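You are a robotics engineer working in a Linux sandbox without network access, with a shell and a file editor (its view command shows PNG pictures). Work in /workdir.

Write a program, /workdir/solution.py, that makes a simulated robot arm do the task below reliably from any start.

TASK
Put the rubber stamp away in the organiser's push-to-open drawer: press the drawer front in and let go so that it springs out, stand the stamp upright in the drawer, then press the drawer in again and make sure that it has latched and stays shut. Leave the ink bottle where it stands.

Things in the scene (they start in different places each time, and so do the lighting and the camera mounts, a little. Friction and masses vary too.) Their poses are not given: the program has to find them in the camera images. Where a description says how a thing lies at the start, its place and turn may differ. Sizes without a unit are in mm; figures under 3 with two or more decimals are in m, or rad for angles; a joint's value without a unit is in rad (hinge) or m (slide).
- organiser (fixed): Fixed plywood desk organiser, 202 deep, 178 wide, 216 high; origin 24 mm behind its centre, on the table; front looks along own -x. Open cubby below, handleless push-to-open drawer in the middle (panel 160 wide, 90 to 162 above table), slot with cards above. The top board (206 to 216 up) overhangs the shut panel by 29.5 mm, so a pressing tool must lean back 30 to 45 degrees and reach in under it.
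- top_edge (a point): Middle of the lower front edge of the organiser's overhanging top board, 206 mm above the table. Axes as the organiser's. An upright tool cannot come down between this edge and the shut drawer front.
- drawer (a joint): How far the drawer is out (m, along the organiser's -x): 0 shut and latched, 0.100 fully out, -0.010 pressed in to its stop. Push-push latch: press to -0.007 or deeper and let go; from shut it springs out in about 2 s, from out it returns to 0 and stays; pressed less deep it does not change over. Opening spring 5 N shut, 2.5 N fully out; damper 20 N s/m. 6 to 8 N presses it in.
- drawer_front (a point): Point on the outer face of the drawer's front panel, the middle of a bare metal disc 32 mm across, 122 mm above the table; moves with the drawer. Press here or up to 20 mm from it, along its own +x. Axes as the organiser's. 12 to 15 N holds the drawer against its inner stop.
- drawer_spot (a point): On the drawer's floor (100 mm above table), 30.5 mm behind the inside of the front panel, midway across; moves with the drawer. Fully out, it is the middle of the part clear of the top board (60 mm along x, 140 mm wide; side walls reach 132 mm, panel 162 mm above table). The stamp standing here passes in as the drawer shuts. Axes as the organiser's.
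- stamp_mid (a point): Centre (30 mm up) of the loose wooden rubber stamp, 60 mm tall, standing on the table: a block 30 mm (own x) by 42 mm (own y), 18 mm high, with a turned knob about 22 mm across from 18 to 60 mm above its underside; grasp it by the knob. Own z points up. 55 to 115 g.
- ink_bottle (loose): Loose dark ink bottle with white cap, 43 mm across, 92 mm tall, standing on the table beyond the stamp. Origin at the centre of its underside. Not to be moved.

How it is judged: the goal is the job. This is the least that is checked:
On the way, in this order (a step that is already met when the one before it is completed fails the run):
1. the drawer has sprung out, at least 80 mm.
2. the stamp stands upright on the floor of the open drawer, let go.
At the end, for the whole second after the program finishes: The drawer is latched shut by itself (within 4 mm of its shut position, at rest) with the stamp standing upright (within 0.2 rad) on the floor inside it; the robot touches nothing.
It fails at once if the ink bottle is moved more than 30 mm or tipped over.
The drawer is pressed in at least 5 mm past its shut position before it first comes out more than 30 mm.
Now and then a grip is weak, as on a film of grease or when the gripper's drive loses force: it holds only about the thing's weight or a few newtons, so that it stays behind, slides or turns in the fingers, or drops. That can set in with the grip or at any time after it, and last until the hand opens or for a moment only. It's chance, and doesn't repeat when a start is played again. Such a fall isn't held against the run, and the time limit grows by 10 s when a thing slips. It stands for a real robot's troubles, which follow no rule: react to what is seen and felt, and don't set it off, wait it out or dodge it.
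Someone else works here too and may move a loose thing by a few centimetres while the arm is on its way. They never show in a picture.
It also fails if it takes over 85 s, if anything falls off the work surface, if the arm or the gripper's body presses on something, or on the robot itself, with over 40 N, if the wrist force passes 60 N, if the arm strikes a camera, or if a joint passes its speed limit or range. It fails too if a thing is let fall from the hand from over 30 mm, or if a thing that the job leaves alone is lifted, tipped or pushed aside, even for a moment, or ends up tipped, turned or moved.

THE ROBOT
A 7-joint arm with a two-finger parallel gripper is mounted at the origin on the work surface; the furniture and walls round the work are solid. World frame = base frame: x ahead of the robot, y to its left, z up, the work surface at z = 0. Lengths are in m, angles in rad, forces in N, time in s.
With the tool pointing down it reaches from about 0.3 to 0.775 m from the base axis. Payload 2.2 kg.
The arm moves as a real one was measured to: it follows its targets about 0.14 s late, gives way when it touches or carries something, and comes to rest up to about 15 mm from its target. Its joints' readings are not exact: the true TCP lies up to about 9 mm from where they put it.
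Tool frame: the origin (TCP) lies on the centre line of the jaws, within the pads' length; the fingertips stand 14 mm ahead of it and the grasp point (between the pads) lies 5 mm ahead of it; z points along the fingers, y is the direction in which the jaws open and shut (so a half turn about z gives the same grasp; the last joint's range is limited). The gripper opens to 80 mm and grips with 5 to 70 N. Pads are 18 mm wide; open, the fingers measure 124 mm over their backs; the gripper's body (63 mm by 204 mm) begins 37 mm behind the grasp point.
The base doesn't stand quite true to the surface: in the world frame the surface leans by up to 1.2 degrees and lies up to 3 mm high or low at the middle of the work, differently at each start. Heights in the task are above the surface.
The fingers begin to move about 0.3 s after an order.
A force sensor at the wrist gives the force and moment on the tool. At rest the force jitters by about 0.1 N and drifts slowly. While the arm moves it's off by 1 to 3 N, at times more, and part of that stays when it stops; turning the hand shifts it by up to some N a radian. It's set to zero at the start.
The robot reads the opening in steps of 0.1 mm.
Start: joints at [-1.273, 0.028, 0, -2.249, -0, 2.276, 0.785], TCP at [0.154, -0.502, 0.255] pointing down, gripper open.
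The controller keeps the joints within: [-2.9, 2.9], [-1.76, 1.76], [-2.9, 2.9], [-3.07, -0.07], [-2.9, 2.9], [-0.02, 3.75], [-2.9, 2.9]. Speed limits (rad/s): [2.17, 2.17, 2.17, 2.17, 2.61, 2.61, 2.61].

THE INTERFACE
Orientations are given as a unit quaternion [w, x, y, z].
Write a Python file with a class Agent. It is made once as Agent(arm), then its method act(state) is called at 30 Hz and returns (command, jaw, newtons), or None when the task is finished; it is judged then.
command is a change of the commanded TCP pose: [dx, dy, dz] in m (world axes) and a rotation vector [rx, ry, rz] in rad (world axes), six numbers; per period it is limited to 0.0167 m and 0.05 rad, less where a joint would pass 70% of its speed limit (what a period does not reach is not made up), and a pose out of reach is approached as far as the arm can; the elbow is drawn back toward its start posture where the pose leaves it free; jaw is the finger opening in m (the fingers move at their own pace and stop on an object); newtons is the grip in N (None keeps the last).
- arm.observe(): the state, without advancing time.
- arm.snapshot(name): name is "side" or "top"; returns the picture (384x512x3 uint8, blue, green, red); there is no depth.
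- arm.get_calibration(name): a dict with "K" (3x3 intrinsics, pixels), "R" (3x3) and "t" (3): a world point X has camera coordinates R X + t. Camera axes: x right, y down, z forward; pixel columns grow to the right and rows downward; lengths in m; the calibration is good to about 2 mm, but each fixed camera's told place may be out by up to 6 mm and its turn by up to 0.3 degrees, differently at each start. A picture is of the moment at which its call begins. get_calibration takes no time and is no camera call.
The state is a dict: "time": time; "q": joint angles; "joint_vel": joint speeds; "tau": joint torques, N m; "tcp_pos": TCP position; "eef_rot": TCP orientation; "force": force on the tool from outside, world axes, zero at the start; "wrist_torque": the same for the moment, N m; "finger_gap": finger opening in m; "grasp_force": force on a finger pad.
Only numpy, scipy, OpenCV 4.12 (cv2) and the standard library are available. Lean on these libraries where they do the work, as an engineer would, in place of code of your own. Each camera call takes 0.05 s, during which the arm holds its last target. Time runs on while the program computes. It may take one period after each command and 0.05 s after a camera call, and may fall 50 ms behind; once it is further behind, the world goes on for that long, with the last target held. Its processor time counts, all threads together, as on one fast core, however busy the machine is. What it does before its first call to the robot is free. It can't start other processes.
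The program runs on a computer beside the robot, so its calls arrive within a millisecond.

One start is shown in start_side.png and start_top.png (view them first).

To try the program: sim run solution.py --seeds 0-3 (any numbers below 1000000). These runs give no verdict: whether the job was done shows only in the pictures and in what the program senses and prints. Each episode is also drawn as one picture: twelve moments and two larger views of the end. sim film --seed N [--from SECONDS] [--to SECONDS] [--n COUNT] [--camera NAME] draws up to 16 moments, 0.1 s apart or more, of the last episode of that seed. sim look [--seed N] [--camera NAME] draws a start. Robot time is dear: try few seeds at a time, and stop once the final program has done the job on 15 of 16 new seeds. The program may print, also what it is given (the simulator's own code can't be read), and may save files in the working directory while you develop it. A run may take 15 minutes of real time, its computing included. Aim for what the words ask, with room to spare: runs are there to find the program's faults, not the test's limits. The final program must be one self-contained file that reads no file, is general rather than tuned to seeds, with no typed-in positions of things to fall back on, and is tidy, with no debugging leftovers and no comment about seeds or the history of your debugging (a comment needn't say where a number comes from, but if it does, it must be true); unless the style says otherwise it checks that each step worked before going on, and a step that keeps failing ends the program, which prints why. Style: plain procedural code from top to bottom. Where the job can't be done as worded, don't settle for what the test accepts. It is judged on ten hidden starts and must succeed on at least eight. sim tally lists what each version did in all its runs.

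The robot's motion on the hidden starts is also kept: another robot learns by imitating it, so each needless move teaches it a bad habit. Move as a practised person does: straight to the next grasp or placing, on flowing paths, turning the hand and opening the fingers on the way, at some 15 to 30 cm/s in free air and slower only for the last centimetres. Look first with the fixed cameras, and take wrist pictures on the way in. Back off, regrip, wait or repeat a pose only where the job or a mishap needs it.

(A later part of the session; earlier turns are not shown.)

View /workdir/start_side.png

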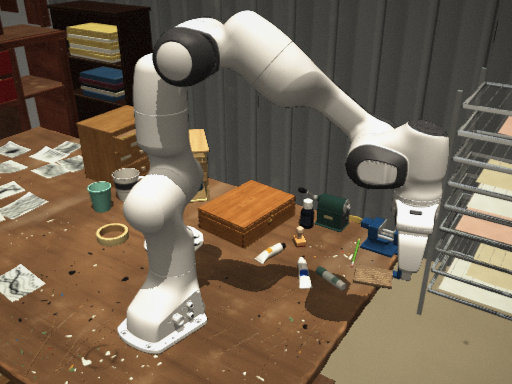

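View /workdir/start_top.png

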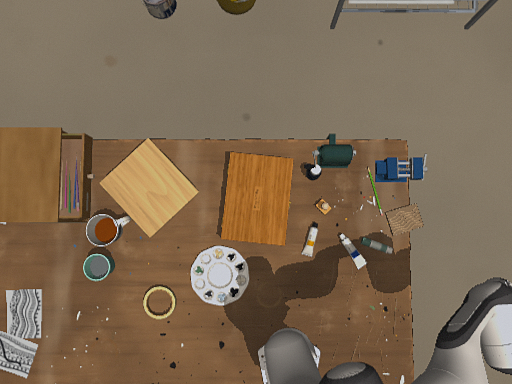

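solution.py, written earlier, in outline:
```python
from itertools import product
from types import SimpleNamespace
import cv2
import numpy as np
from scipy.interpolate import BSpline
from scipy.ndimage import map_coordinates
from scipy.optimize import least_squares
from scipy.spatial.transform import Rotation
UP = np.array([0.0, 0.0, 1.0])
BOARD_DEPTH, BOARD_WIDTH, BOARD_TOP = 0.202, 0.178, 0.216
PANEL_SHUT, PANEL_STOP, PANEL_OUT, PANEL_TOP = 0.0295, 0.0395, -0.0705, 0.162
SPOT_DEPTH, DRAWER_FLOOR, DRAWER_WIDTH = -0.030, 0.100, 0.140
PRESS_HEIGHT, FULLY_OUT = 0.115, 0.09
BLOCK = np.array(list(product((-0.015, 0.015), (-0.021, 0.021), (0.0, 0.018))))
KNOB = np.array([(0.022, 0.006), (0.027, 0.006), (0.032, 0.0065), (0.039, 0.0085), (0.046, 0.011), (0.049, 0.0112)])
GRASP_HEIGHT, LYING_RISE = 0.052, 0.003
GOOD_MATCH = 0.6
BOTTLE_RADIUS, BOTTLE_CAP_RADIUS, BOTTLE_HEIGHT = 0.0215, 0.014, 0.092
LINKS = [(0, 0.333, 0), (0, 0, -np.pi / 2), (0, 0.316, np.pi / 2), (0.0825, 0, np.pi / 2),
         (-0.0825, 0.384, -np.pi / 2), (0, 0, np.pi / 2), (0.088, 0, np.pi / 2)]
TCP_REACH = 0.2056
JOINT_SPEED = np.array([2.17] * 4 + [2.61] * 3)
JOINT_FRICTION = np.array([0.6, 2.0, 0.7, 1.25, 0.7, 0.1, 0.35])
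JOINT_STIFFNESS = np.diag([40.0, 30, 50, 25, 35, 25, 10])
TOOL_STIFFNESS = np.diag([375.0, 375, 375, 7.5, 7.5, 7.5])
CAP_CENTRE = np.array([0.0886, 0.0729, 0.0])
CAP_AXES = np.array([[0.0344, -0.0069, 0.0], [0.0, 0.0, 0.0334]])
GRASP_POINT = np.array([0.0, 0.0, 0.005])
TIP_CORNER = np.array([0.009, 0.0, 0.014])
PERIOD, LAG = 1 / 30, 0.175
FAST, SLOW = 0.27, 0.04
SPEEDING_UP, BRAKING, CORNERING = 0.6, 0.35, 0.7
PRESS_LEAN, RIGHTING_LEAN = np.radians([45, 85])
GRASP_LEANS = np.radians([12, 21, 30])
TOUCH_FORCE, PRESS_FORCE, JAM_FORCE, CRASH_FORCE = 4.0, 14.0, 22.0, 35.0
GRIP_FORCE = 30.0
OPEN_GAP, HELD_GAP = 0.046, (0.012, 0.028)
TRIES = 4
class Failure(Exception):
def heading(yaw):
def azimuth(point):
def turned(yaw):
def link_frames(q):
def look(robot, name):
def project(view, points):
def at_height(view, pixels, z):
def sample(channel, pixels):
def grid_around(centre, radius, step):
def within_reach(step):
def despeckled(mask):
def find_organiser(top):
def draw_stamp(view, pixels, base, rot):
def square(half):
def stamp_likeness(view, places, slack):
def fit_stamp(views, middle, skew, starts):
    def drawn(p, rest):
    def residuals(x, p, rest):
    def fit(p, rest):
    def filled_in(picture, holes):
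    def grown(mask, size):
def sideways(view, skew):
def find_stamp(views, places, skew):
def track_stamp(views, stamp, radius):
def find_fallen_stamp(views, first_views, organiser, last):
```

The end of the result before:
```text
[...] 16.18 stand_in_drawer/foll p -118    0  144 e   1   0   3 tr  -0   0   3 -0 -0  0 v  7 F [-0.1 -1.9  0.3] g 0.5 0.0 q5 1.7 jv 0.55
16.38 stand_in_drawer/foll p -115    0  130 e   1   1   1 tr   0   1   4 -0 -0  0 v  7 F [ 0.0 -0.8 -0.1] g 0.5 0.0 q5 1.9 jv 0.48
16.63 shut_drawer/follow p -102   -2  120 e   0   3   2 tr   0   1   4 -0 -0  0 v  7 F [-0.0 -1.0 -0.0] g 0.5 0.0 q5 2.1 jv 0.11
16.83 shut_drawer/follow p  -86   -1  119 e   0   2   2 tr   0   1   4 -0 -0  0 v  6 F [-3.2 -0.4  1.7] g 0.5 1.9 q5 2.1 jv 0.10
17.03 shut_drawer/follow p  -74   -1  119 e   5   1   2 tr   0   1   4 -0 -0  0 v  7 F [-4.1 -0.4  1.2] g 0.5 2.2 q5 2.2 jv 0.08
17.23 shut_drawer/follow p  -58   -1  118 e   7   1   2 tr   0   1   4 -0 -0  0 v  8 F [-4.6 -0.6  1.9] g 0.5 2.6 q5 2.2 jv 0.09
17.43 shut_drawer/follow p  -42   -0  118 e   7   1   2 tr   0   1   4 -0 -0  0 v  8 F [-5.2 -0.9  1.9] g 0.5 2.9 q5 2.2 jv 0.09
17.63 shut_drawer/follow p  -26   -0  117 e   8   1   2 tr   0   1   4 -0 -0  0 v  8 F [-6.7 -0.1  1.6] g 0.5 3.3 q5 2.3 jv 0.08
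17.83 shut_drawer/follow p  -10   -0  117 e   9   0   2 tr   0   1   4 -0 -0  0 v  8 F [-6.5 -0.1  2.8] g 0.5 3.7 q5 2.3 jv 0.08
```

```bash
cd /workdir && cat kin.py a3.py rd.py; python3 - <<'E'
from rd import *
np.set_printoptions(precision=2,suppress=True,linewidth=200)
for id,a,b in (('174773',3,22),):
    log,_=read(id); print(log[-1]['info'])
    for l in log[::8]:
        if a<l['time']<b: print('%.2f'%l['time'],l['q'],l['ref'][3:])
E
```

```text
import numpy as np
from scipy.spatial.transform import Rotation
DH=[(0,.333,0),(0,0,-np.pi/2),(0,.316,np.pi/2),(.0825,0,np.pi/2),(-.0825,.384,-np.pi/2),(0,0,np.pi/2),(.088,0,np.pi/2)]
Q0=np.array([-1.273,0.028,0,-2.249,0,2.276,0.785]);VM=np.array([2.17]*4+[2.61]*3)
LO=np.array([-2.9,-1.76,-2.9,-3.07,-2.9,-.02,-2.9]);HI=np.array([2.9,1.76,2.9,-.07,2.9,3.75,2.9])
MASK=np.array([0,1,1,1,1,1,0.])
TL=0.107+0.0986
def frames(q):
    T=np.eye(4);F=[]
    for (a,d,al),t in zip(DH,q):
        c,s,ca,sa=np.cos(t),np.sin(t),np.cos(al),np.sin(al)
        T=T@np.array([[c,-s,0,a],[s*ca,c*ca,-sa,-sa*d],[s*sa,c*sa,ca,ca*d],[0,0,0,1]]);F.append(T)
    return np.array(F)
RZ=Rotation.from_euler('z',-np.pi/4).as_matrix()
def fk(q):
    F=frames(q);p=F[6,:3,3]+TL*F[6,:3,2];Z=F[:,:3,2]
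    return p,F[6,:3,:3]@RZ,np.vstack([np.cross(Z,p-F[:,:3,3]).T,Z.T])
def ctrl(q,dx,lam=0.02,k=0.05,it=3,W=1):
    p,R,J=fk(q);pt=p+dx[:3];Rt=Rotation.from_rotvec(dx[3:]).as_matrix()@R;qn=q.copy();w=np.array([1,1,1,W,W,W])
    for i in range(it):
        p,R,J=fk(qn);e=np.r_[pt-p,Rotation.from_matrix(Rt@R.T).as_rotvec()]*w;J=J*w[:,None]
        Jp=J.T@np.linalg.inv(J@J.T+lam**2*np.eye(6))
        d=Jp@e
        if i==0: d=d+(np.eye(7)-np.linalg.pinv(J)@J)@(k*(Q0-qn)*MASK)
        qn=np.clip(qn+d,LO,HI)
    d=qn-q;s=np.max(np.abs(d)*30/VM)/.7
    return q+d/max(1,s),s*.7
from kin import *
from scipy.interpolate import BSpline
np.set_printoptions(precision=2,suppress=True,linewidth=200,sign=' ',floatmode='fixed')
tool_rot=lambda y,l:Rotation.from_euler("ZYX",[y,-l,np.pi])
MET=np.array([1,1,1,.2,.2]);up=np.array([0,0,1.])
def run(q,p0,pts,v):
    P=np.vstack([p0,*pts]);k=min(3,len(P)-1)
    C=BSpline(np.r_[np.zeros(k),np.linspace(0,1,len(P)-k+1),np.ones(k)],P,k)(np.linspace(0,1,200))
    s=np.r_[0,np.cumsum(np.linalg.norm(np.diff(C,axis=0)*MET,axis=1))];x=0;n=0;Q=[q];vv=0;em=0;slow=0
    while x<s[-1] and n<600:
        vv=min(v,vv+.02,np.sqrt(1.2*(s[-1]-x))+.01);
        def dx(vv):
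            c=np.array([np.interp(x+vv/30,s,c) for c in C.T]);c0=np.array([np.interp(x,s,c) for c in C.T])
            return np.r_[c[:3]-c0[:3],(tool_rot(*c[3:])*tool_rot(*c0[3:]).inv()).as_rotvec()],c
        _,u=ctrl(q,dx(vv)[0],.02,.01)
        if u>.58: vv*=.58/u;slow+=1
        d,c=dx(vv);q,u=ctrl(q,d,.02,.01);x+=vv/30;n+=1;Q.append(q)
    em=np.linalg.norm(fk(q)[0]-c[:3])
    return q,P[-1],'T %.1f slow %.1f err %.1f q5 %.1f..%.1f q4 %.2f q6 %.2f end %s'%(n/30,slow/30,em*1e3,np.min(Q,0)[4],np.max(Q,0)[4],np.min(Q,0)[3],np.max(Q,0)[5],q)
def at(p,y,l,a): return np.r_[p-tool_rot(y,l).apply((0,0,a)),y,l]
if __name__=='__main__':
  for r,az,dl in [(.53,28,12),(.565,33.6,20),(.505,36,6),(.49,33,0),(.49,33,12),(.53,27,26),(.5,38,-3)]:
    az=np.radians(az);yaw=az+np.radians(dl);edge=np.array([r*np.cos(az),r*np.sin(az),0]);ex=np.array([np.cos(yaw),np.sin(yaw),0])
    tip=lambda x,z,l:at(edge+ex*x+up*z-tool_rot(yaw,l).apply((.009,0,0)),yaw,l,.014)
    L=.785;print(r,dl)
    p=np.r_[fk(Q0)[0],-1.273,0]
    q,p,s=run(Q0,p,[np.array([.46,-.25,.25,-.2,.35]),tip(-.09,.19,.7)+(.04,-.05,0,0,0),tip(-.05,.114,L),tip(.04,.114,L)],.28);print(' in ',s)
    G=at(np.array([.45,-.15,.05]),-.3,.21,.005)
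    q,p,s=run(q,p,[tip(-.02,.13,L),tip(-.07,.22,.5),G+(0,.05,.17,0,0),G+(0,0,.1,0,0),G],.25);print(' out',s)
    P=lambda z:at(edge-ex*.03+up*(z+.05),yaw,.21,.005)
    q,p,s=run(q,p,[G+(0,0,.12,0,0),P(.2)+(0,-.1,0,0,0),P(.2),P(.1)],.25);print(' car',s)
    q,p,s=run(q,p,[P(.18),tip(-.11,.22,.3),tip(-.115,.12,.5),tip(-.09,.118,.52)],.2);print(' rnd',s)
    q,p,s=run(q,p,[tip(.04,.114,L)],.1);print(' psh',s)
  for L in (.15,.21,.3):
   for r in (.44,.5):
    for dl in (0,5,10,20,30,45,60,90):
      G=at(np.array([r,0,.05]),np.radians(dl),L,.005)
      q=Q0.copy();q[0]=0
      q,p,s=run(q,np.r_[fk(q)[0],0,0],[G+(0,0,.12,0,0)],.2)
      q,p,s=run(q,p,[G],.15);print(L,r,dl,s)
import pickle,numpy as np
def read(f):
    f=open(f if '/' in f else 'data/r_%s.pk'%f,'rb');log=[];sn=[]
    while True:
        try:x=pickle.load(f)
        except Exception: break
        (log.append(x[1]) if x[0]=='log' else sn.append(x[1:]))
    return log,sn
class Fake:
    def __init__(s,sn): s.sn=sn;s.arm=s
    def observe(s): return s.sn[1]
    def snapshot(s,n): return s.sn[2]
    def get_calibration(s,n): return s.sn[3]
def view(sn):
    import solution; return solution.look(Fake(sn),sn[0])
def views(sns):
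    import solution
    tw={};out=[]
    for sn in sns:
        f=Fake(sn);f.table_warmth=tw;v=solution.look(f,sn[0]);v.image=sn[2];v.st=sn[1];out.append(v)
    return out,tw
{'edge': array([0.4 , 0.29, 0.  ]), 'yaw': np.float64(0.7213816297463416)}
3.17 [ 0.37 -0.3  -0.18 -2.86  1.27  3.01 -0.65] [0.45 0.6  0.09]
3.49 [ 0.52 -0.25 -0.18 -2.81  1.67  3.01 -1.03] [0.57 0.65 0.1 ]
3.76 [ 0.54 -0.19 -0.09 -2.76  2.02  2.94 -1.37] [0.66 0.72 0.12]
4.03 [ 0.55 -0.06  0.   -2.7   2.35  2.83 -1.69] [0.71 0.77 0.14]
4.29 [ 0.58  0.09  0.02 -2.61  2.52  2.76 -1.86] [0.72 0.79 0.14]
4.56 [ 0.61  0.2   0.01 -2.49  2.53  2.77 -1.85] [0.72 0.79 0.14]
4.83 [ 0.65  0.24 -0.02 -2.43  2.52  2.78 -1.83] [0.72 0.79 0.14]
5.09 [ 0.69  0.25 -0.05 -2.41  2.51  2.8  -1.8 ] [0.72 0.79 0.14]
5.36 [ 0.73  0.26 -0.09 -2.39  2.49  2.8  -1.77] [0.72 0.79 0.14]
5.72 [ 0.79  0.27 -0.13 -2.37  2.47  2.82 -1.73] [0.72 0.79 0.14]
5.99 [ 0.82  0.27 -0.17 -2.39  2.47  2.8  -1.74] [0.72 0.78 0.14]
6.26 [ 0.83  0.17 -0.19 -2.5   2.47  2.81 -1.75] [0.72 0.71 0.13]
6.53 [ 0.85 -0.05 -0.17 -2.61  2.21  2.99 -1.45] [0.66 0.62 0.11]
6.79 [ 0.86 -0.17 -0.18 -2.7   1.88  3.08 -1.07] [0.59 0.57 0.1 ]
7.06 [ 0.85 -0.2  -0.2  -2.78  1.49  3.13 -0.65] [0.52 0.53 0.09]
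7.33 [ 0.66 -0.25 -0.11 -2.86  1.11  3.11 -0.27] [0.42 0.48 0.07]
7.59 [ 0.34 -0.29  0.05 -2.89  0.81  3.03 -0.  ] [0.27 0.41 0.06]
7.86 [ 0.05 -0.27  0.14 -2.86  0.56  2.96  0.22] [0.11 0.35 0.04]
8.12 [-0.14 -0.19  0.16 -2.79  0.34  2.92  0.41] [-0.04  0.29  0.02]
8.56 [-0.29 -0.    0.1  -2.65  0.1   2.89  0.65] [-0.2   0.26  0.01]
8.82 [-0.3   0.12  0.06 -2.6   0.02  3.02  0.75] [-0.23  0.39  0.  ]
9.09 [-0.27  0.23  0.03 -2.6   0.    3.28  0.78] [-0.22  0.52  0.  ]
9.41 [-0.23  0.36  0.   -2.58  0.    3.45  0.78] [-0.22  0.52  0.  ]
9.68 [-0.23  0.41 -0.   -2.56  0.    3.49  0.78] [-0.22  0.52  0.  ]
9.94 [-0.23  0.43 -0.   -2.56  0.    3.51  0.78] [-0.22  0.52  0.  ]
10.21 [-0.23  0.47 -0.   -2.55  0.    3.54  0.78] [-0.22  0.52  0.  ]
10.47 [-0.23  0.51 -0.   -2.53  0.    3.56  0.78] [-0.22  0.52  0.  ]
10.74 [-0.23  0.53 -0.   -2.52  0.    3.58  0.78] [-0.22  0.52  0.  ]
11.01 [-0.23  0.54  0.   -2.52  0.    3.58  0.78] [-0.22  0.52  0.  ]
11.28 [-0.23  0.51  0.   -2.53  0.    3.57  0.78] [-0.22  0.52  0.  ]
11.54 [-0.25  0.35  0.02 -2.57 -0.03  3.44  0.8 ] [-0.21  0.52  0.  ]
11.81 [-0.34  0.15  0.11 -2.63 -0.1   3.3   0.84] [-0.16  0.52  0.  ]
12.07 [-0.51  0.08  0.29 -2.67 -0.18  3.28  0.88] [-0.1   0.52  0.  ]
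12.34 [-0.83  0.08  0.61 -2.68 -0.31  3.27  0.94] [-0.03  0.52  0.  ]
12.61 [-1.17  0.08  0.95 -2.69 -0.47  3.26  1.02] [0.06 0.52 0.  ]
12.88 [-1.51  0.11  1.3  -2.71 -0.6   3.24  1.08] [0.17 0.52 0.  ]
13.14 [-1.78  0.15  1.61 -2.72 -0.73  3.2   1.12] [0.34 0.52 0.  ]
13.41 [-1.88  0.26  1.85 -2.73 -0.84  3.1   1.13] [0.52 0.52 0.  ]
13.68 [-1.85  0.39  1.93 -2.73 -0.86  3.02  1.07] [0.66 0.52 0.  ]
13.94 [-1.75  0.42  1.99 -2.73 -0.86  2.98  1.09] [0.72 0.52 0.  ]
14.21 [-1.69  0.35  2.05 -2.73 -0.89  3.    1.23] [0.72 0.52 0.  ]
14.47 [-1.59  0.2   1.96 -2.74 -0.89  3.16  1.29] [0.72 0.52 0.  ]
14.74 [-1.25  0.05  1.69 -2.78 -0.55  3.3   1.04] [0.72 0.52 0.  ]
15.01 [-0.87  0.05  1.37 -2.79 -0.28  3.33  0.83] [0.72 0.52 0.  ]
15.28 [-0.49  0.08  1.04 -2.79 -0.05  3.37  0.63] [0.72 0.52 0.  ]
15.54 [-0.22  0.13  0.8  -2.79  0.08  3.4   0.52] [0.72 0.52 0.  ]
15.81 [-0.09  0.15  0.68 -2.78  0.1   3.44  0.5 ] [0.72 0.52 0.  ]
16.07 [-0.05  0.16  0.64 -2.77  0.1   3.44  0.5 ] [0.72 0.52 0.  ]
16.34 [-0.05  0.17  0.62 -2.78  0.02  3.44  0.56] [0.72 0.52 0.  ]
16.61 [-0.24  0.08  0.71 -2.78 -0.4   3.38  0.92] [0.72 0.52 0.  ]
16.88 [-0.3   0.02  0.68 -2.75 -0.88  3.34  1.34] [0.72 0.52 0.  ]
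17.14 [-0.37  0.02  0.69 -2.68 -1.36  3.32  1.78] [0.72 0.49 0.01]
17.41 [-0.48  0.01  0.79 -2.61 -1.82  3.34  2.24] [0.72 0.42 0.05]
17.68 [-0.62 -0.    0.92 -2.6  -1.95  3.38  2.38] [0.72 0.43 0.06]
17.94 [-0.56 -0.04  0.81 -2.68 -1.82  3.42  2.2 ] [0.72 0.44 0.07]
18.21 [-0.47 -0.06  0.7  -2.77 -1.61  3.43  1.96] [0.72 0.45 0.07]
18.48 [-0.44 -0.05  0.66 -2.86 -1.3   3.46  1.64] [0.72 0.47 0.08]
18.74 [-0.39  0.01  0.64 -2.94 -0.94  3.5   1.28] [0.72 0.5  0.09]
19.01 [-0.28  0.08  0.6  -2.99 -0.58  3.58  0.95] [0.72 0.55 0.1 ]
19.32 [-0.18  0.2   0.55 -2.97 -0.39  3.66  0.77] [0.72 0.59 0.1 ]
19.59 [-0.14  0.27  0.54 -2.92 -0.33  3.7   0.72] [0.72 0.63 0.11]
19.86 [-0.18  0.34  0.65 -2.88 -0.16  3.74  0.57] [0.72 0.68 0.12]
20.12 [-0.33  0.44  0.82 -2.83 -0.03  3.74  0.4 ] [0.72 0.73 0.13]
20.39 [-0.34  0.51  0.84 -2.76 -0.03  3.74  0.36] [0.72 0.77 0.14]
20.66 [-0.34  0.58  0.85 -2.7  -0.02  3.74  0.31] [0.72 0.79 0.14]
20.93 [-0.34  0.6   0.85 -2.67 -0.02  3.73  0.31] [0.72 0.79 0.14]
21.19 [-0.31  0.6   0.83 -2.65 -0.02  3.72  0.31] [0.72 0.79 0.14]
21.46 [-0.32  0.6   0.84 -2.66 -0.02  3.73  0.31] [0.72 0.79 0.14]
21.73 [-0.38  0.58  0.88 -2.71 -0.02  3.75  0.31] [0.72 0.79 0.14]
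21.99 [-0.51  0.56  0.98 -2.77 -0.02  3.75  0.29] [0.72 0.77 0.14]
```

```bash
cd /workdir && cat > a6.py <<'E'
from rd import *
from kin import *
np.set_printoptions(precision=2,suppress=True,linewidth=200)
logs=[read(i)[0] for i in ('174773','179629','195682')]
for lam in (.01,.02,.05):
  for k in (.005,.01,.02,.05):
   for it in (1,3):
    out=[]
    for log in logs:
        q=Q0.copy();Q=[]
        for l in log[:-1]:
            q,_=ctrl(q,np.array(l['cmd'][0]),lam,k,it);Q.append(q)
        Q=np.array(Q);R=np.array([l['q'] for l in log])
        out.append(np.sqrt(((Q[:-6]-R[5:len(Q)-1])**2).mean()))
    print(lam,k,it,np.array(out))
E
python3 a6.py
```

```text
0.01 0.005 1 [0.72 0.11 0.09]
0.01 0.005 3 [0.26 0.11 0.09]
0.01 0.01 1 [0.69 0.08 0.07]
0.01 0.01 3 [0.26 0.06 0.05]
0.01 0.02 1 [0.91 0.08 0.06]
0.01 0.02 3 [0.16 0.03 0.03]
0.01 0.05 1 [0.64 0.1  0.09]
0.01 0.05 3 [0.57 0.06 0.06]
0.02 0.005 1 [0.56 0.1  0.08]
0.02 0.005 3 [0.31 0.11 0.09]
0.02 0.01 1 [0.53 0.06 0.06]
0.02 0.01 3 [0.17 0.06 0.05]
0.02 0.02 1 [0.52 0.05 0.06]
0.02 0.02 3 [0.31 0.03 0.03]
0.02 0.05 1 [0.62 0.08 0.09]
0.02 0.05 3 [0.56 0.06 0.06]
0.05 0.005 1 [0.32 0.36 0.18]
0.05 0.005 3 [0.24 0.11 0.09]
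0.05 0.01 1 [0.35 0.35 0.17]
0.05 0.01 3 [0.25 0.06 0.05]
0.05 0.02 1 [0.44 0.38 0.18]
0.05 0.02 3 [0.31 0.03 0.03]
0.05 0.05 1 [0.83 0.5  0.33]
0.05 0.05 3 [0.57 0.06 0.06]
```

```bash
cd /workdir && nproc && cat > off.py <<'E'
import sys,importlib,io,contextlib,glob
import numpy as np
from kin import *
from types import SimpleNamespace as NS
from multiprocessing import Pool
import solution as S
S.JOINT_FRICTION=np.zeros(7)
def episode(cfg,verbose=False):
    edge,oyaw,base,h1,h2=cfg
    org=NS(edge=edge,yaw=oyaw,inward=S.heading(oyaw),left=S.heading(oyaw+np.pi/2),eye_error=np.zeros(3))
    mk=lambda b:NS(base=b,rot=np.eye(3),yaw=0.,skew=0,standing=True,match=1.)
    st=[mk(base)];n=[0,0]
    S.look=lambda r,n:None;S.find_organiser=lambda v:org;S.find_stamp=lambda *a:st[0];S.find_bottle=lambda *a:None
    S.update_eye_error=lambda *a:None;S.fit_stamp=lambda *a:st[0]
    def track(v,s,r):
        n[0]+=1
        if n[0]==2 and h2: st[0]=mk(base+(.025,.02,0))
        return st[0]
    S.track_stamp=track
    S.find_obstacles=lambda *a:NS(tall=np.zeros((0,3)),low=np.zeros((0,3)),bumped=[])
    def plan(s,*a):
        n[1]+=1;h=h1 if n[1]==1 else h2
        return NS(yaw=S.azimuth(s.base)+np.radians(h[0]),lean=np.radians(h[1]),room=.02)
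    S.plan_hold=plan
    S.drawer_travel=lambda *a:.1 if n[0]<2 else 0
    qt=Q0.copy();q=qt.copy();hist=[qt]*3;v=np.zeros(7);gap=.08;jaws=[.08]*8;t=0;ag=S.Agent(None)
    E=[];Q=[];TR=[];held=False
    with contextlib.redirect_stdout(io.StringIO()) as out:
      for i in range(1500):
        p,R,J=fk(q);tip=p+R@S.TIP_CORNER;F=np.zeros(3)
        d=(tip-edge)@org.inward-S.PANEL_STOP
        if d>0 and abs((tip-edge)@org.left)<.08 and tip[2]<.16:F=-org.inward*min(d*5000,25)
        g=p+R@S.GRASP_POINT
        if held and S.over_drawer(org,g) and g[2]<.152:F=S.UP*min((.152-g[2])*3000,10)
        s=dict(time=t,q=q,joint_vel=v,tcp_pos=p,eef_rot=Rotation.from_matrix(R).as_quat(scalar_first=True),force=F,finger_gap=gap,grasp_force=30. if held else 0.)
        c=ag.act(s)
        if c is None:break
        r=ag.robot;T,*C=np.transpose(r.trail);due=np.array([np.interp(t-.175,T,x) for x in C])
        E.append(np.linalg.norm(due[:3]-p) if t>3 else 0);Q.append(q);TR.append(np.linalg.norm(r.trim[:3]))
        if verbose and i%6==0:print('%.1f'%t,q.round(2),r.pose.round(2),'%.0f %.0f'%(E[-1]*1e3,TR[-1]*1e3),file=sys.stderr)
        qt,_=ctrl(qt,np.array(c[0]),.01,.02,3);hist=hist[1:]+[qt];qn=q+(hist[0]-q)*.26;v=(qn-q)*30;q=qn;t+=1/30
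        jaws=jaws[1:]+[c[1]];gap+=np.clip(jaws[0]-gap,-.0035,.0035)
        if jaws[0]>.03:held=False
        elif gap<.021 and (held or np.linalg.norm(g-st[0].base-.052*S.UP)<.015):gap=.021;held=True
    Q=np.array(Q)
    return t,max(E)*1e3,max(TR)*1e3,abs(Q[:,2]).max(),abs(Q[:,4]).max(),Q[:,5].max(),abs(Q[:,6]).max(),'put away' in out.getvalue()
def orgs():
    import rd,pickle,os
    if os.path.exists('orgs.pk'):return pickle.load(open('orgs.pk','rb'))
    o=[]
    for f in sorted(glob.glob('data/r_*.pk')):
        log,_=rd.read(f)
        if log and log[-1].get('info'):o.append((log[-1]['info']['edge'],log[-1]['info']['yaw']))
    pickle.dump(o,open('orgs.pk','wb'));return o
def cfgs():
    rng=np.random.default_rng(0);O=orgs();C=[]
    for lean in (12,21,30):
        for turn in (-40,-20,-8,0,8,20,50):
            for late in (0,1):
              for rep in range(2):
                e,y=O[rng.integers(len(O))];b=np.array([rng.uniform(.46,.50),rng.uniform(-.22,-.09),0])
                C.append((e,y,b,*(((rng.uniform(-20,40),12),(turn,lean)) if late else ((turn,lean),None))))
    return C
if __name__=='__main__':
    C=cfgs()
    if len(sys.argv)>1: print(episode(C[int(sys.argv[1])],True));sys.exit()
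    with Pool() as P:R=P.map(episode,C)
    for i,(c,r) in enumerate(zip(C,R)):
        if r[1]>12 or r[5]>3.6 or not r[7] or r[3]>1.2 or r[4]>2.8:
            print(i,'r %.2f off %3.0f'%(np.linalg.norm(c[0]),np.degrees(c[1]-S.azimuth(c[0]))),np.round(c[3]),c[4],'T %.1f err %.0f trim %.0f q3 %.1f q5 %.1f q6 %.2f q7 %.1f %s'%r)
    print(len(C),np.mean(R,0).round(2))
E
time OMP_NUM_THREADS=1 python3 off.py
```

```text
4
17 r 0.49 off   6 [ 8 12] None T 19.4 err 26 trim 34 q3 2.1 q5 2.5 q6 3.75 q7 1.9 True
18 r 0.49 off   6 [ 7. 12.] (8, 12) T 20.0 err 26 trim 34 q3 2.1 q5 2.5 q6 3.75 q7 1.9 True
19 r 0.49 off   6 [-17.  12.] (8, 12) T 20.4 err 27 trim 35 q3 2.1 q5 2.5 q6 3.75 q7 1.9 True
28 r 0.49 off   6 [-40  21] None T 20.7 err 6 trim 9 q3 2.5 q5 2.5 q6 3.25 q7 1.9 True
29 r 0.53 off  12 [-40  21] None T 21.0 err 6 trim 5 q3 2.6 q5 2.4 q6 3.21 q7 1.9 True
38 r 0.49 off  12 [36. 12.] (-8, 21) T 19.9 err 19 trim 22 q3 2.0 q5 2.5 q6 3.75 q7 1.9 True
56 r 0.55 off  19 [-40  30] None T 20.8 err 32 trim 43 q3 2.9 q5 2.4 q6 3.69 q7 1.9 True
57 r 0.55 off  11 [-40  30] None T 21.2 err 26 trim 51 q3 2.4 q5 2.4 q6 3.73 q7 1.8 True
58 r 0.49 off   6 [20. 12.] (-40, 30) T 23.7 err 207 trim 51 q3 2.9 q5 2.5 q6 3.29 q7 1.9 True
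60 r 0.56 off  21 [-20  30] None T 21.8 err 104 trim 54 q3 2.9 q5 2.3 q6 3.54 q7 1.9 True
61 r 0.55 off  11 [-20  30] None T 23.1 err 90 trim 54 q3 2.9 q5 2.4 q6 3.73 q7 1.8 True
62 r 0.53 off  22 [14. 12.] (-20, 30) T 20.2 err 6 trim 6 q3 1.9 q5 2.3 q6 3.72 q7 1.9 True
63 r 0.55 off  19 [12. 12.] (-20, 30) T 21.0 err 6 trim 5 q3 1.8 q5 2.4 q6 3.73 q7 1.9 True
64 r 0.50 off  19 [-8 30] None T 18.4 err 15 trim 23 q3 0.9 q5 2.5 q6 3.29 q7 1.9 True
66 r 0.55 off   9 [-1. 12.] (-8, 30) T 20.5 err 6 trim 5 q3 1.9 q5 2.4 q6 3.75 q7 1.8 True
67 r 0.50 off  19 [-8. 12.] (-8, 30) T 20.6 err 11 trim 20 q3 1.9 q5 2.5 q6 3.75 q7 1.9 True
70 r 0.55 off   9 [-16.  12.] (0, 30) T 20.8 err 6 trim 6 q3 1.9 q5 2.4 q6 3.75 q7 1.8 True
71 r 0.50 off  19 [ 4. 12.] (0, 30) T 19.9 err 12 trim 15 q3 2.0 q5 2.5 q6 3.75 q7 1.9 True
75 r 0.52 off   7 [-10.  12.] (8, 30) T 20.4 err 10 trim 9 q3 1.9 q5 2.5 q6 3.75 q7 1.8 True
78 r 0.57 off  20 [-8. 12.] (20, 30) T 20.0 err 6 trim 5 q3 1.8 q5 2.4 q6 3.68 q7 1.9 True
82 r 0.51 off   7 [-16.  12.] (50, 30) T 21.0 err 13 trim 11 q3 2.3 q5 2.5 q6 3.75 q7 1.8 True
84 [19.5  12.35  9.88  0.89  2.43  3.28  1.91  1.  ]

real	0m19.561s
user	1m5.471s
sys	0m0.226s
```

```bash
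cd /workdir && export OMP_NUM_THREADS=1; python3 off.py 17 2>&1 | sed -n 25,100p; python3 -c "
import off,numpy as np,solution as S
for e,y in off.orgs(): print(np.linalg.norm(e).round(3),np.degrees(S.azimuth(e)).round(),np.degrees(y-S.azimuth(e)).round())"
```

```bash
cd /workdir && export OMP_NUM_THREADS=1; python3 off.py 60 2>&1 | sed -n 28,90p
```

```text
4.8 [ 0.69  0.25 -0.05 -2.4   2.52  2.79 -1.81] [0.42 0.3  0.12 0.72 0.79 0.14] 4 5
5.0 [ 0.72  0.27 -0.07 -2.37  2.5   2.79 -1.79] [0.43 0.31 0.12 0.72 0.79 0.14] 4 5
5.2 [ 0.74  0.29 -0.09 -2.35  2.49  2.8  -1.77] [0.43 0.31 0.12 0.72 0.79 0.14] 4 5
5.4 [ 0.76  0.29 -0.11 -2.35  2.49  2.79 -1.76] [0.41 0.3  0.12 0.72 0.78 0.14] 4 5
5.6 [ 0.78  0.24 -0.14 -2.41  2.5   2.78 -1.78] [0.39 0.27 0.14 0.72 0.77 0.14] 4 4
5.8 [ 0.79  0.12 -0.14 -2.52  2.45  2.83 -1.73] [0.37 0.25 0.17 0.71 0.69 0.12] 5 2
6.0 [ 0.8  -0.02 -0.12 -2.6   2.24  2.96 -1.48] [0.37 0.23 0.19 0.67 0.62 0.11] 6 1
6.2 [ 0.82 -0.11 -0.12 -2.67  1.95  3.05 -1.16] [0.37 0.2  0.2  0.63 0.58 0.1 ] 3 2
6.4 [ 0.81 -0.17 -0.14 -2.73  1.67  3.09 -0.85] [0.37 0.18 0.2  0.58 0.54 0.09] 1 2
6.6 [ 0.75 -0.21 -0.13 -2.8   1.37  3.1  -0.55] [0.38 0.16 0.21 0.53 0.51 0.08] 1 2
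6.8 [ 0.61 -0.25 -0.07 -2.85  1.08  3.08 -0.28] [0.39 0.12 0.21 0.45 0.46 0.07] 1 1
7.0 [ 0.4  -0.28  0.01 -2.88  0.81  3.03 -0.05] [0.41 0.08 0.21 0.35 0.41 0.06] 2 2
7.2 [ 0.21 -0.27  0.06 -2.87  0.6   2.97  0.12] [0.42 0.03 0.21 0.24 0.36 0.04] 3 3
7.4 [ 0.05 -0.23  0.07 -2.83  0.44  2.92  0.25] [ 0.44 -0.01  0.2   0.14  0.31  0.03] 2 3
7.6 [-0.07 -0.16  0.06 -2.77  0.31  2.9   0.36] [ 0.45 -0.06  0.18  0.03  0.26  0.01] 2 4
7.8 [-0.15 -0.05  0.04 -2.7   0.2   2.89  0.45] [ 0.46 -0.09  0.16 -0.04  0.23  0.01] 2 5
8.0 [-0.19  0.04  0.01 -2.64  0.14  2.9   0.51] [ 0.47 -0.1   0.14 -0.08  0.21  0.  ] 1 5
8.2 [-0.21  0.13 -0.   -2.6   0.13  2.94  0.53] [ 0.47 -0.11  0.11 -0.08  0.21  0.  ] 1 5
8.4 [-0.23  0.22  0.02 -2.58  0.15  3.01  0.52] [ 0.47 -0.11  0.08 -0.08  0.21  0.  ] 3 4
8.6 [-0.25  0.3   0.04 -2.57  0.16  3.08  0.5 ] [ 0.47 -0.11  0.07 -0.08  0.21  0.  ] 3 3
8.8 [-0.27  0.34  0.06 -2.56  0.16  3.11  0.5 ] [ 0.47 -0.11  0.06 -0.08  0.21  0.  ] 2 3
9.0 [-0.27  0.37  0.07 -2.56  0.16  3.13  0.5 ] [ 0.47 -0.11  0.06 -0.08  0.21  0.  ] 1 2
9.2 [-0.28  0.37  0.07 -2.56  0.15  3.14  0.51] [ 0.47 -0.11  0.06 -0.08  0.21  0.  ] 2 2
9.4 [-0.28  0.37  0.07 -2.56  0.14  3.14  0.51] [ 0.47 -0.11  0.07 -0.08  0.21  0.  ] 1 1
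9.6 [-0.28  0.33  0.07 -2.57  0.13  3.1   0.52] [ 0.47 -0.11  0.1  -0.08  0.21  0.  ] 1 1
9.8 [-0.27  0.22  0.06 -2.59  0.12  3.02  0.54] [ 0.47 -0.1   0.14 -0.07  0.21  0.  ] 3 1
10.0 [-0.26  0.11  0.05 -2.6   0.1   2.92  0.55] [ 0.47 -0.09  0.16 -0.03  0.21  0.  ] 4 1
10.2 [-0.24  0.03  0.07 -2.62  0.11  2.86  0.53] [ 0.46 -0.05  0.17  0.08  0.21  0.  ] 1 2
10.4 [-0.19 -0.02  0.1  -2.65  0.13  2.84  0.48] [ 0.46 -0.    0.18  0.21  0.21  0.  ] 3 2
10.6 [-0.13 -0.06  0.14 -2.67  0.16  2.8   0.42] [0.45 0.04 0.2  0.34 0.21 0.  ] 3 2
10.8 [-0.06 -0.11  0.17 -2.67  0.18  2.75  0.38] [0.45 0.09 0.21 0.47 0.21 0.  ] 2 3
11.0 [ 0.01 -0.15  0.2  -2.66  0.2   2.7   0.34] [0.44 0.13 0.23 0.58 0.21 0.  ] 1 3
11.2 [ 0.08 -0.18  0.23 -2.63  0.21  2.65  0.33] [0.43 0.18 0.24 0.67 0.21 0.  ] 1 4
11.4 [ 0.15 -0.2   0.26 -2.61  0.21  2.61  0.35] [0.41 0.22 0.24 0.72 0.21 0.  ] 1 4
11.6 [ 0.21 -0.2   0.3  -2.6   0.2   2.6   0.41] [0.39 0.25 0.24 0.72 0.21 0.  ] 1 5
11.8 [ 0.26 -0.18  0.32 -2.61  0.18  2.64  0.49] [0.39 0.26 0.21 0.72 0.21 0.  ] 1 5
12.0 [ 0.28 -0.12  0.33 -2.63  0.15  2.71  0.53] [0.39 0.26 0.19 0.72 0.21 0.  ] 4 4
12.2 [ 0.29 -0.05  0.31 -2.64  0.12  2.8   0.56] [0.39 0.26 0.17 0.72 0.21 0.  ] 4 3
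12.4 [ 0.31 -0.01  0.29 -2.64  0.1   2.84  0.57] [0.39 0.26 0.16 0.72 0.21 0.  ] 3 3
12.6 [ 0.32  0.01  0.28 -2.65  0.08  2.86  0.58] [0.39 0.26 0.16 0.72 0.21 0.  ] 3 3
12.8 [ 0.34  0.04  0.26 -2.65  0.07  2.89  0.59] [0.39 0.26 0.15 0.72 0.21 0.  ] 3 3
13.0 [ 0.35  0.05  0.24 -2.65  0.06  2.9   0.6 ] [0.39 0.26 0.15 0.72 0.21 0.  ] 3 3
13.2 [ 0.37  0.06  0.23 -2.65  0.06  2.91  0.59] [0.39 0.26 0.15 0.72 0.21 0.  ] 3 3
13.4 [ 0.38  0.04  0.22 -2.65  0.07  2.89  0.59] [0.39 0.26 0.17 0.72 0.21 0.  ] 2 2
13.6 [ 0.39 -0.03  0.21 -2.65  0.1   2.83  0.56] [0.37 0.25 0.2  0.72 0.22 0.  ] 2 1
13.8 [ 0.42 -0.15  0.18 -2.7   0.16  2.77  0.52] [0.35 0.23 0.21 0.72 0.26 0.02] 3 1
14.0 [ 0.49 -0.26  0.12 -2.82  0.27  2.81  0.42] [0.32 0.22 0.2  0.72 0.35 0.05] 4 2
14.2 [ 0.67 -0.29 -0.03 -2.93  0.47  2.97  0.25] [0.32 0.21 0.18 0.72 0.41 0.07] 5 2
14.4 [ 0.95 -0.26 -0.27 -2.97  0.67  3.11  0.06] [0.32 0.21 0.17 0.72 0.43 0.07] 5 3
14.6 [ 1.25 -0.25 -0.55 -2.97  0.77  3.2  -0.04] [0.32 0.21 0.16 0.72 0.44 0.08] 2 4
14.8 [ 1.51 -0.26 -0.82 -2.98  0.75  3.28 -0.05] [0.32 0.21 0.15 0.72 0.46 0.08] 1 3
15.0 [ 1.73 -0.29 -1.08 -2.99  0.64  3.35  0.  ] [0.32 0.21 0.14 0.72 0.48 0.08] 1 3
15.2 [ 1.94 -0.32 -1.33 -3.01  0.52  3.44  0.06] [0.32 0.21 0.13 0.72 0.51 0.09] 1 3
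15.4 [ 2.15 -0.37 -1.58 -3.01  0.43  3.54  0.08] [0.32 0.22 0.12 0.72 0.54 0.1 ] 1 4
15.6 [ 2.32 -0.43 -1.76 -2.98  0.39  3.62  0.07] [0.33 0.23 0.12 0.72 0.57 0.1 ] 2 4
15.8 [ 2.4  -0.48 -1.85 -2.95  0.38  3.66  0.04] [0.35 0.24 0.12 0.72 0.61 0.11] 2 4
16.0 [ 2.46 -0.53 -1.91 -2.91  0.37  3.7   0.01] [0.36 0.25 0.12 0.72 0.64 0.11] 3 4
16.2 [ 2.51 -0.59 -1.95 -2.86  0.36  3.73 -0.01] [0.37 0.26 0.12 0.72 0.67 0.12] 3 4
16.4 [ 2.55 -0.64 -1.99 -2.82  0.35  3.75 -0.04] [0.38 0.27 0.12 0.72 0.71 0.13] 5 4
16.6 [ 2.58 -0.69 -2.02 -2.77  0.33  3.75 -0.06] [0.4  0.28 0.12 0.72 0.74 0.13] 10 4
16.8 [ 2.61 -0.74 -2.04 -2.72  0.31  3.75 -0.09] [0.41 0.29 0.12 0.72 0.78 0.14] 14 4
17.0 [ 2.63 -0.79 -2.05 -2.68  0.3   3.75 -0.11] [0.42 0.3  0.12 0.72 0.79 0.14] 18 4
17.2 [ 2.64 -0.81 -2.06 -2.65  0.31  3.74 -0.13] [0.42 0.3  0.12 0.72 0.79 0.14] 19 4
17.4 [ 2.66 -0.81 -2.06 -2.63  0.32  3.73 -0.14] [0.43 0.31 0.12 0.72 0.79 0.14] 19 4
17.6 [ 2.68 -0.82 -2.07 -2.6   0.34  3.72 -0.15] [0.43 0.31 0.12 0.72 0.79 0.14] 19 4
17.8 [ 2.69 -0.82 -2.07 -2.58  0.36  3.71 -0.16] [0.43 0.31 0.12 0.72 0.79 0.14] 19 4
18.0 [ 2.67 -0.83 -2.06 -2.6   0.35  3.73 -0.17] [0.42 0.3  0.12 0.72 0.79 0.14] 19 4
18.2 [ 2.63 -0.83 -2.04 -2.65  0.34  3.74 -0.17] [0.4  0.29 0.12 0.72 0.79 0.14] 20 4
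18.4 [ 2.59 -0.83 -2.02 -2.7   0.32  3.75 -0.17] [0.39 0.28 0.12 0.72 0.79 0.14] 24 3
18.6 [ 2.53 -0.81 -1.99 -2.76  0.31  3.75 -0.16] [0.37 0.26 0.14 0.72 0.77 0.14] 26 10
18.8 [ 2.41 -0.72 -1.87 -2.85  0.33  3.73 -0.11] [0.36 0.25 0.17 0.72 0.73 0.13] 20 19
19.0 [ 2.21 -0.59 -1.66 -2.93  0.36  3.65 -0.04] [0.35 0.24 0.18 0.72 0.7  0.13] 14 26
19.2 [ 2.04 -0.51 -1.47 -2.97  0.38  3.58  0.02] [0.35 0.24 0.18 0.72 0.7  0.12] 11 31
19.4 [ 1.98 -0.49 -1.42 -2.98  0.37  3.57  0.05] [0.35 0.24 0.18 0.72 0.7  0.12] 8 34
(19.433333333333458, np.float64(26.385995064974452), np.float64(34.191520642101906), np.float64(2.067904571786056), np.float64(2.5470879510871423), np.float64(3.7499876213004826), np.float64(1.8726145929607165), True)
0.53 29.0 14.0
0.495 36.0 6.0
0.521 34.0 7.0
0.549 33.0 19.0
0.545 31.0 11.0
0.492 33.0 12.0
0.535 33.0 12.0
0.533 28.0 12.0
0.512 35.0 7.0
0.535 30.0 14.0
0.546 32.0 9.0
0.557 30.0 21.0
0.552 31.0 19.0
0.565 34.0 20.0
0.503 32.0 19.0
0.531 28.0 22.0
0.555 34.0 11.0
0.508 36.0 6.0
0.538 29.0 24.0
```

```text
5.4 [ 0.6   0.41 -0.   -2.16  2.28  2.85 -1.74] [0.49 0.3  0.12 0.89 0.79 0.  ] 4 5
5.6 [ 0.62  0.37 -0.04 -2.21  2.29  2.83 -1.75] [0.47 0.27 0.13 0.89 0.77 0.  ] 4 4
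5.8 [ 0.62  0.27 -0.06 -2.32  2.22  2.84 -1.69] [0.45 0.24 0.17 0.88 0.7  0.  ] 5 3
6.0 [ 0.61  0.13 -0.04 -2.43  2.    2.92 -1.46] [0.44 0.21 0.19 0.78 0.64 0.  ] 5 2
6.2 [ 0.59  0.02 -0.04 -2.52  1.77  3.01 -1.17] [0.44 0.16 0.2  0.62 0.6  0.  ] 4 2
6.4 [ 0.56 -0.04 -0.06 -2.59  1.63  3.08 -0.94] [0.45 0.12 0.21 0.47 0.58 0.  ] 3 2
6.6 [ 0.53 -0.08 -0.08 -2.64  1.52  3.14 -0.74] [0.45 0.08 0.21 0.3  0.57 0.  ] 2 3
6.8 [ 0.47 -0.1  -0.1  -2.69  1.38  3.2  -0.53] [0.45 0.03 0.21 0.14 0.56 0.  ] 1 3
7.0 [ 0.34 -0.11 -0.06 -2.74  1.17  3.24 -0.25] [ 0.45 -0.01  0.21 -0.02  0.55  0.  ] 1 3
7.2 [ 0.07 -0.1   0.11 -2.77  0.94  3.26  0.02] [ 0.46 -0.03  0.2  -0.11  0.54  0.  ] 3 4
7.4 [-0.22 -0.09  0.33 -2.79  0.77  3.27  0.22] [ 0.46 -0.05  0.2  -0.18  0.54  0.  ] 2 5
7.6 [-0.51 -0.09  0.56 -2.8   0.64  3.27  0.37] [ 0.46 -0.06  0.2  -0.23  0.54  0.  ] 1 5
7.8 [-0.79 -0.09  0.79 -2.8   0.52  3.28  0.5 ] [ 0.46 -0.08  0.2  -0.28  0.54  0.  ] 0 5
8.0 [-1.07 -0.09  1.02 -2.8   0.42  3.28  0.62] [ 0.46 -0.09  0.19 -0.34  0.53  0.  ] 0 5
8.2 [-1.36 -0.1   1.27 -2.79  0.32  3.28  0.73] [ 0.46 -0.11  0.19 -0.4   0.53  0.  ] 0 5
8.4 [-1.65 -0.11  1.51 -2.78  0.22  3.29  0.85] [ 0.46 -0.12  0.18 -0.46  0.53  0.  ] 1 5
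8.6 [-1.92 -0.14  1.73 -2.76  0.13  3.29  0.97] [ 0.46 -0.14  0.17 -0.53  0.53  0.  ] 1 5
8.8 [-2.18 -0.18  1.94 -2.74  0.05  3.3   1.08] [ 0.47 -0.16  0.16 -0.62  0.53  0.  ] 1 5
9.0 [-2.4  -0.23  2.11 -2.7  -0.02  3.32  1.2 ] [ 0.47 -0.18  0.15 -0.7   0.52  0.  ] 1 5
9.2 [-2.57 -0.3   2.24 -2.66 -0.07  3.34  1.31] [ 0.47 -0.2   0.12 -0.75  0.52  0.  ] 1 6
9.4 [-2.71 -0.39  2.35 -2.63 -0.12  3.38  1.41] [ 0.47 -0.2   0.09 -0.75  0.52  0.  ] 1 6
9.6 [-2.8  -0.48  2.43 -2.6  -0.18  3.45  1.5 ] [ 0.47 -0.2   0.07 -0.75  0.52  0.  ] 3 6
9.8 [-2.83 -0.55  2.45 -2.58 -0.24  3.5   1.57] [ 0.47 -0.2   0.06 -0.75  0.52  0.  ] 1 6
10.0 [-2.83 -0.6   2.45 -2.56 -0.28  3.52  1.63] [ 0.47 -0.2   0.06 -0.75  0.52  0.  ] 2 5
10.2 [-2.82 -0.62  2.43 -2.55 -0.32  3.54  1.67] [ 0.47 -0.2   0.06 -0.75  0.52  0.  ] 1 5
10.4 [-2.81 -0.63  2.41 -2.55 -0.36  3.54  1.71] [ 0.47 -0.2   0.06 -0.75  0.52  0.  ] 2 4
10.6 [-2.79 -0.62  2.38 -2.55 -0.4   3.53  1.74] [ 0.47 -0.2   0.08 -0.75  0.52  0.  ] 0 4
10.8 [-2.74 -0.55  2.32 -2.57 -0.44  3.48  1.75] [ 0.47 -0.2   0.12 -0.75  0.52  0.  ] 1 4
11.0 [-2.65 -0.41  2.21 -2.61 -0.48  3.38  1.72] [ 0.47 -0.19  0.15 -0.71  0.52  0.  ] 4 4
11.2 [-2.53 -0.3   2.1  -2.63 -0.51  3.31  1.67] [ 0.48 -0.16  0.16 -0.59  0.52  0.  ] 2 4
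11.4 [-2.46 -0.23  2.07 -2.65 -0.55  3.3   1.6 ] [ 0.48 -0.12  0.17 -0.41  0.52  0.  ] 2 4
11.6 [-2.48 -0.17  2.14 -2.66 -0.6   3.31  1.51] [ 0.49 -0.08  0.18 -0.24  0.52  0.  ] 3 3
11.8 [-2.65 -0.12  2.36 -2.67 -0.64  3.3   1.42] [ 0.49 -0.06  0.18 -0.15  0.52  0.  ] 4 2
12.0 [-2.85 -0.08  2.63 -2.67 -0.63  3.29  1.34] [ 0.5  -0.05  0.18 -0.1   0.52  0.  ] 19 3
12.2 [-2.89 -0.07  2.84 -2.68 -0.61  3.29  1.28] [ 0.5  -0.04  0.18 -0.06  0.52  0.  ] 87 27
12.4 [-2.9  -0.06  2.89 -2.68 -0.62  3.29  1.27] [ 0.5  -0.03  0.19 -0.03  0.52  0.  ] 104 50
12.6 [-2.76 -0.06  2.77 -2.68 -0.62  3.28  1.28] [ 0.5  -0.03  0.19  0.01  0.52  0.  ] 102 50
12.8 [-2.62 -0.06  2.67 -2.67 -0.57  3.27  1.28] [ 0.5  -0.01  0.19  0.06  0.52  0.  ] 102 51
13.0 [-2.73 -0.06  2.81 -2.67 -0.43  3.26  1.16] [ 0.5  -0.01  0.19  0.1   0.52  0.  ] 96 51
13.2 [-2.87 -0.05  2.88 -2.67 -0.26  3.25  1.  ] [0.51 0.   0.2  0.14 0.52 0.  ] 39 51
13.4 [-2.9  -0.04  2.9  -2.68 -0.08  3.25  0.82] [0.51 0.01 0.2  0.18 0.52 0.  ] 5 51
13.6 [-2.9  -0.03  2.9  -2.68  0.19  3.24  0.58] [0.51 0.03 0.2  0.25 0.52 0.  ] 36 44
13.8 [-2.88 -0.03  2.9  -2.65  0.54  3.22  0.27] [0.51 0.06 0.21 0.4  0.52 0.  ] 80 21
14.0 [-2.77 -0.02  2.87 -2.61  0.85  3.16 -0.07] [0.52 0.11 0.22 0.56 0.52 0.  ] 90 22
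14.2 [-2.57 -0.    2.78 -2.56  0.97  3.06 -0.31] [0.52 0.15 0.23 0.72 0.52 0.  ] 65 51
14.4 [-2.37 -0.01  2.67 -2.49  0.96  2.92 -0.46] [0.51 0.2  0.24 0.84 0.52 0.  ] 32 54
14.6 [-2.17 -0.02  2.56 -2.41  0.92  2.78 -0.55] [0.49 0.23 0.24 0.89 0.52 0.  ] 9 53
14.8 [-1.96 -0.02  2.46 -2.41  0.87  2.77 -0.51] [0.48 0.25 0.23 0.89 0.52 0.  ] 26 44
15.0 [-1.8  -0.04  2.35 -2.43  0.95  2.83 -0.52] [0.47 0.25 0.2  0.89 0.52 0.  ] 20 35
15.2 [-1.7  -0.15  2.27 -2.42  1.19  2.83 -0.67] [0.47 0.25 0.18 0.89 0.52 0.  ] 16 29
15.4 [-1.63 -0.25  2.2  -2.4   1.39  2.78 -0.8 ] [0.47 0.25 0.17 0.89 0.52 0.  ] 12 25
15.6 [-1.57 -0.32  2.14 -2.39  1.48  2.73 -0.86] [0.47 0.25 0.16 0.89 0.52 0.  ] 12 25
15.8 [-1.52 -0.39  2.08 -2.38  1.56  2.67 -0.9 ] [0.47 0.25 0.15 0.89 0.52 0.  ] 13 25
16.0 [-1.49 -0.46  2.05 -2.37  1.62  2.62 -0.93] [0.47 0.25 0.14 0.89 0.52 0.  ] 13 25
16.2 [-1.47 -0.51  2.02 -2.37  1.66  2.58 -0.94] [0.47 0.25 0.14 0.89 0.52 0.  ] 13 25
16.4 [-1.44 -0.55  1.99 -2.37  1.69  2.54 -0.94] [0.47 0.25 0.15 0.89 0.52 0.  ] 13 25
16.6 [-1.41 -0.57  1.95 -2.37  1.69  2.53 -0.92] [0.47 0.25 0.16 0.89 0.52 0.  ] 8 22
16.8 [-1.34 -0.54  1.87 -2.39  1.63  2.54 -0.86] [0.46 0.24 0.2  0.89 0.52 0.  ] 5 20
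17.0 [-1.19 -0.47  1.71 -2.44  1.51  2.56 -0.78] [0.44 0.22 0.21 0.89 0.48 0.  ] 4 19
17.2 [-1.   -0.43  1.51 -2.53  1.38  2.57 -0.71] [0.42 0.2  0.2  0.89 0.42 0.  ] 4 18
17.4 [-0.87 -0.39  1.39 -2.61  1.31  2.61 -0.68] [0.41 0.19 0.17 0.89 0.44 0.  ] 4 16
17.6 [-0.93 -0.2   1.48 -2.65  1.34  2.8  -0.78] [0.41 0.19 0.15 0.89 0.48 0.  ] 4 15
17.8 [-1.14 -0.15  1.69 -2.64  1.45  2.86 -0.9 ] [0.41 0.19 0.14 0.89 0.51 0.  ] 8 16
```

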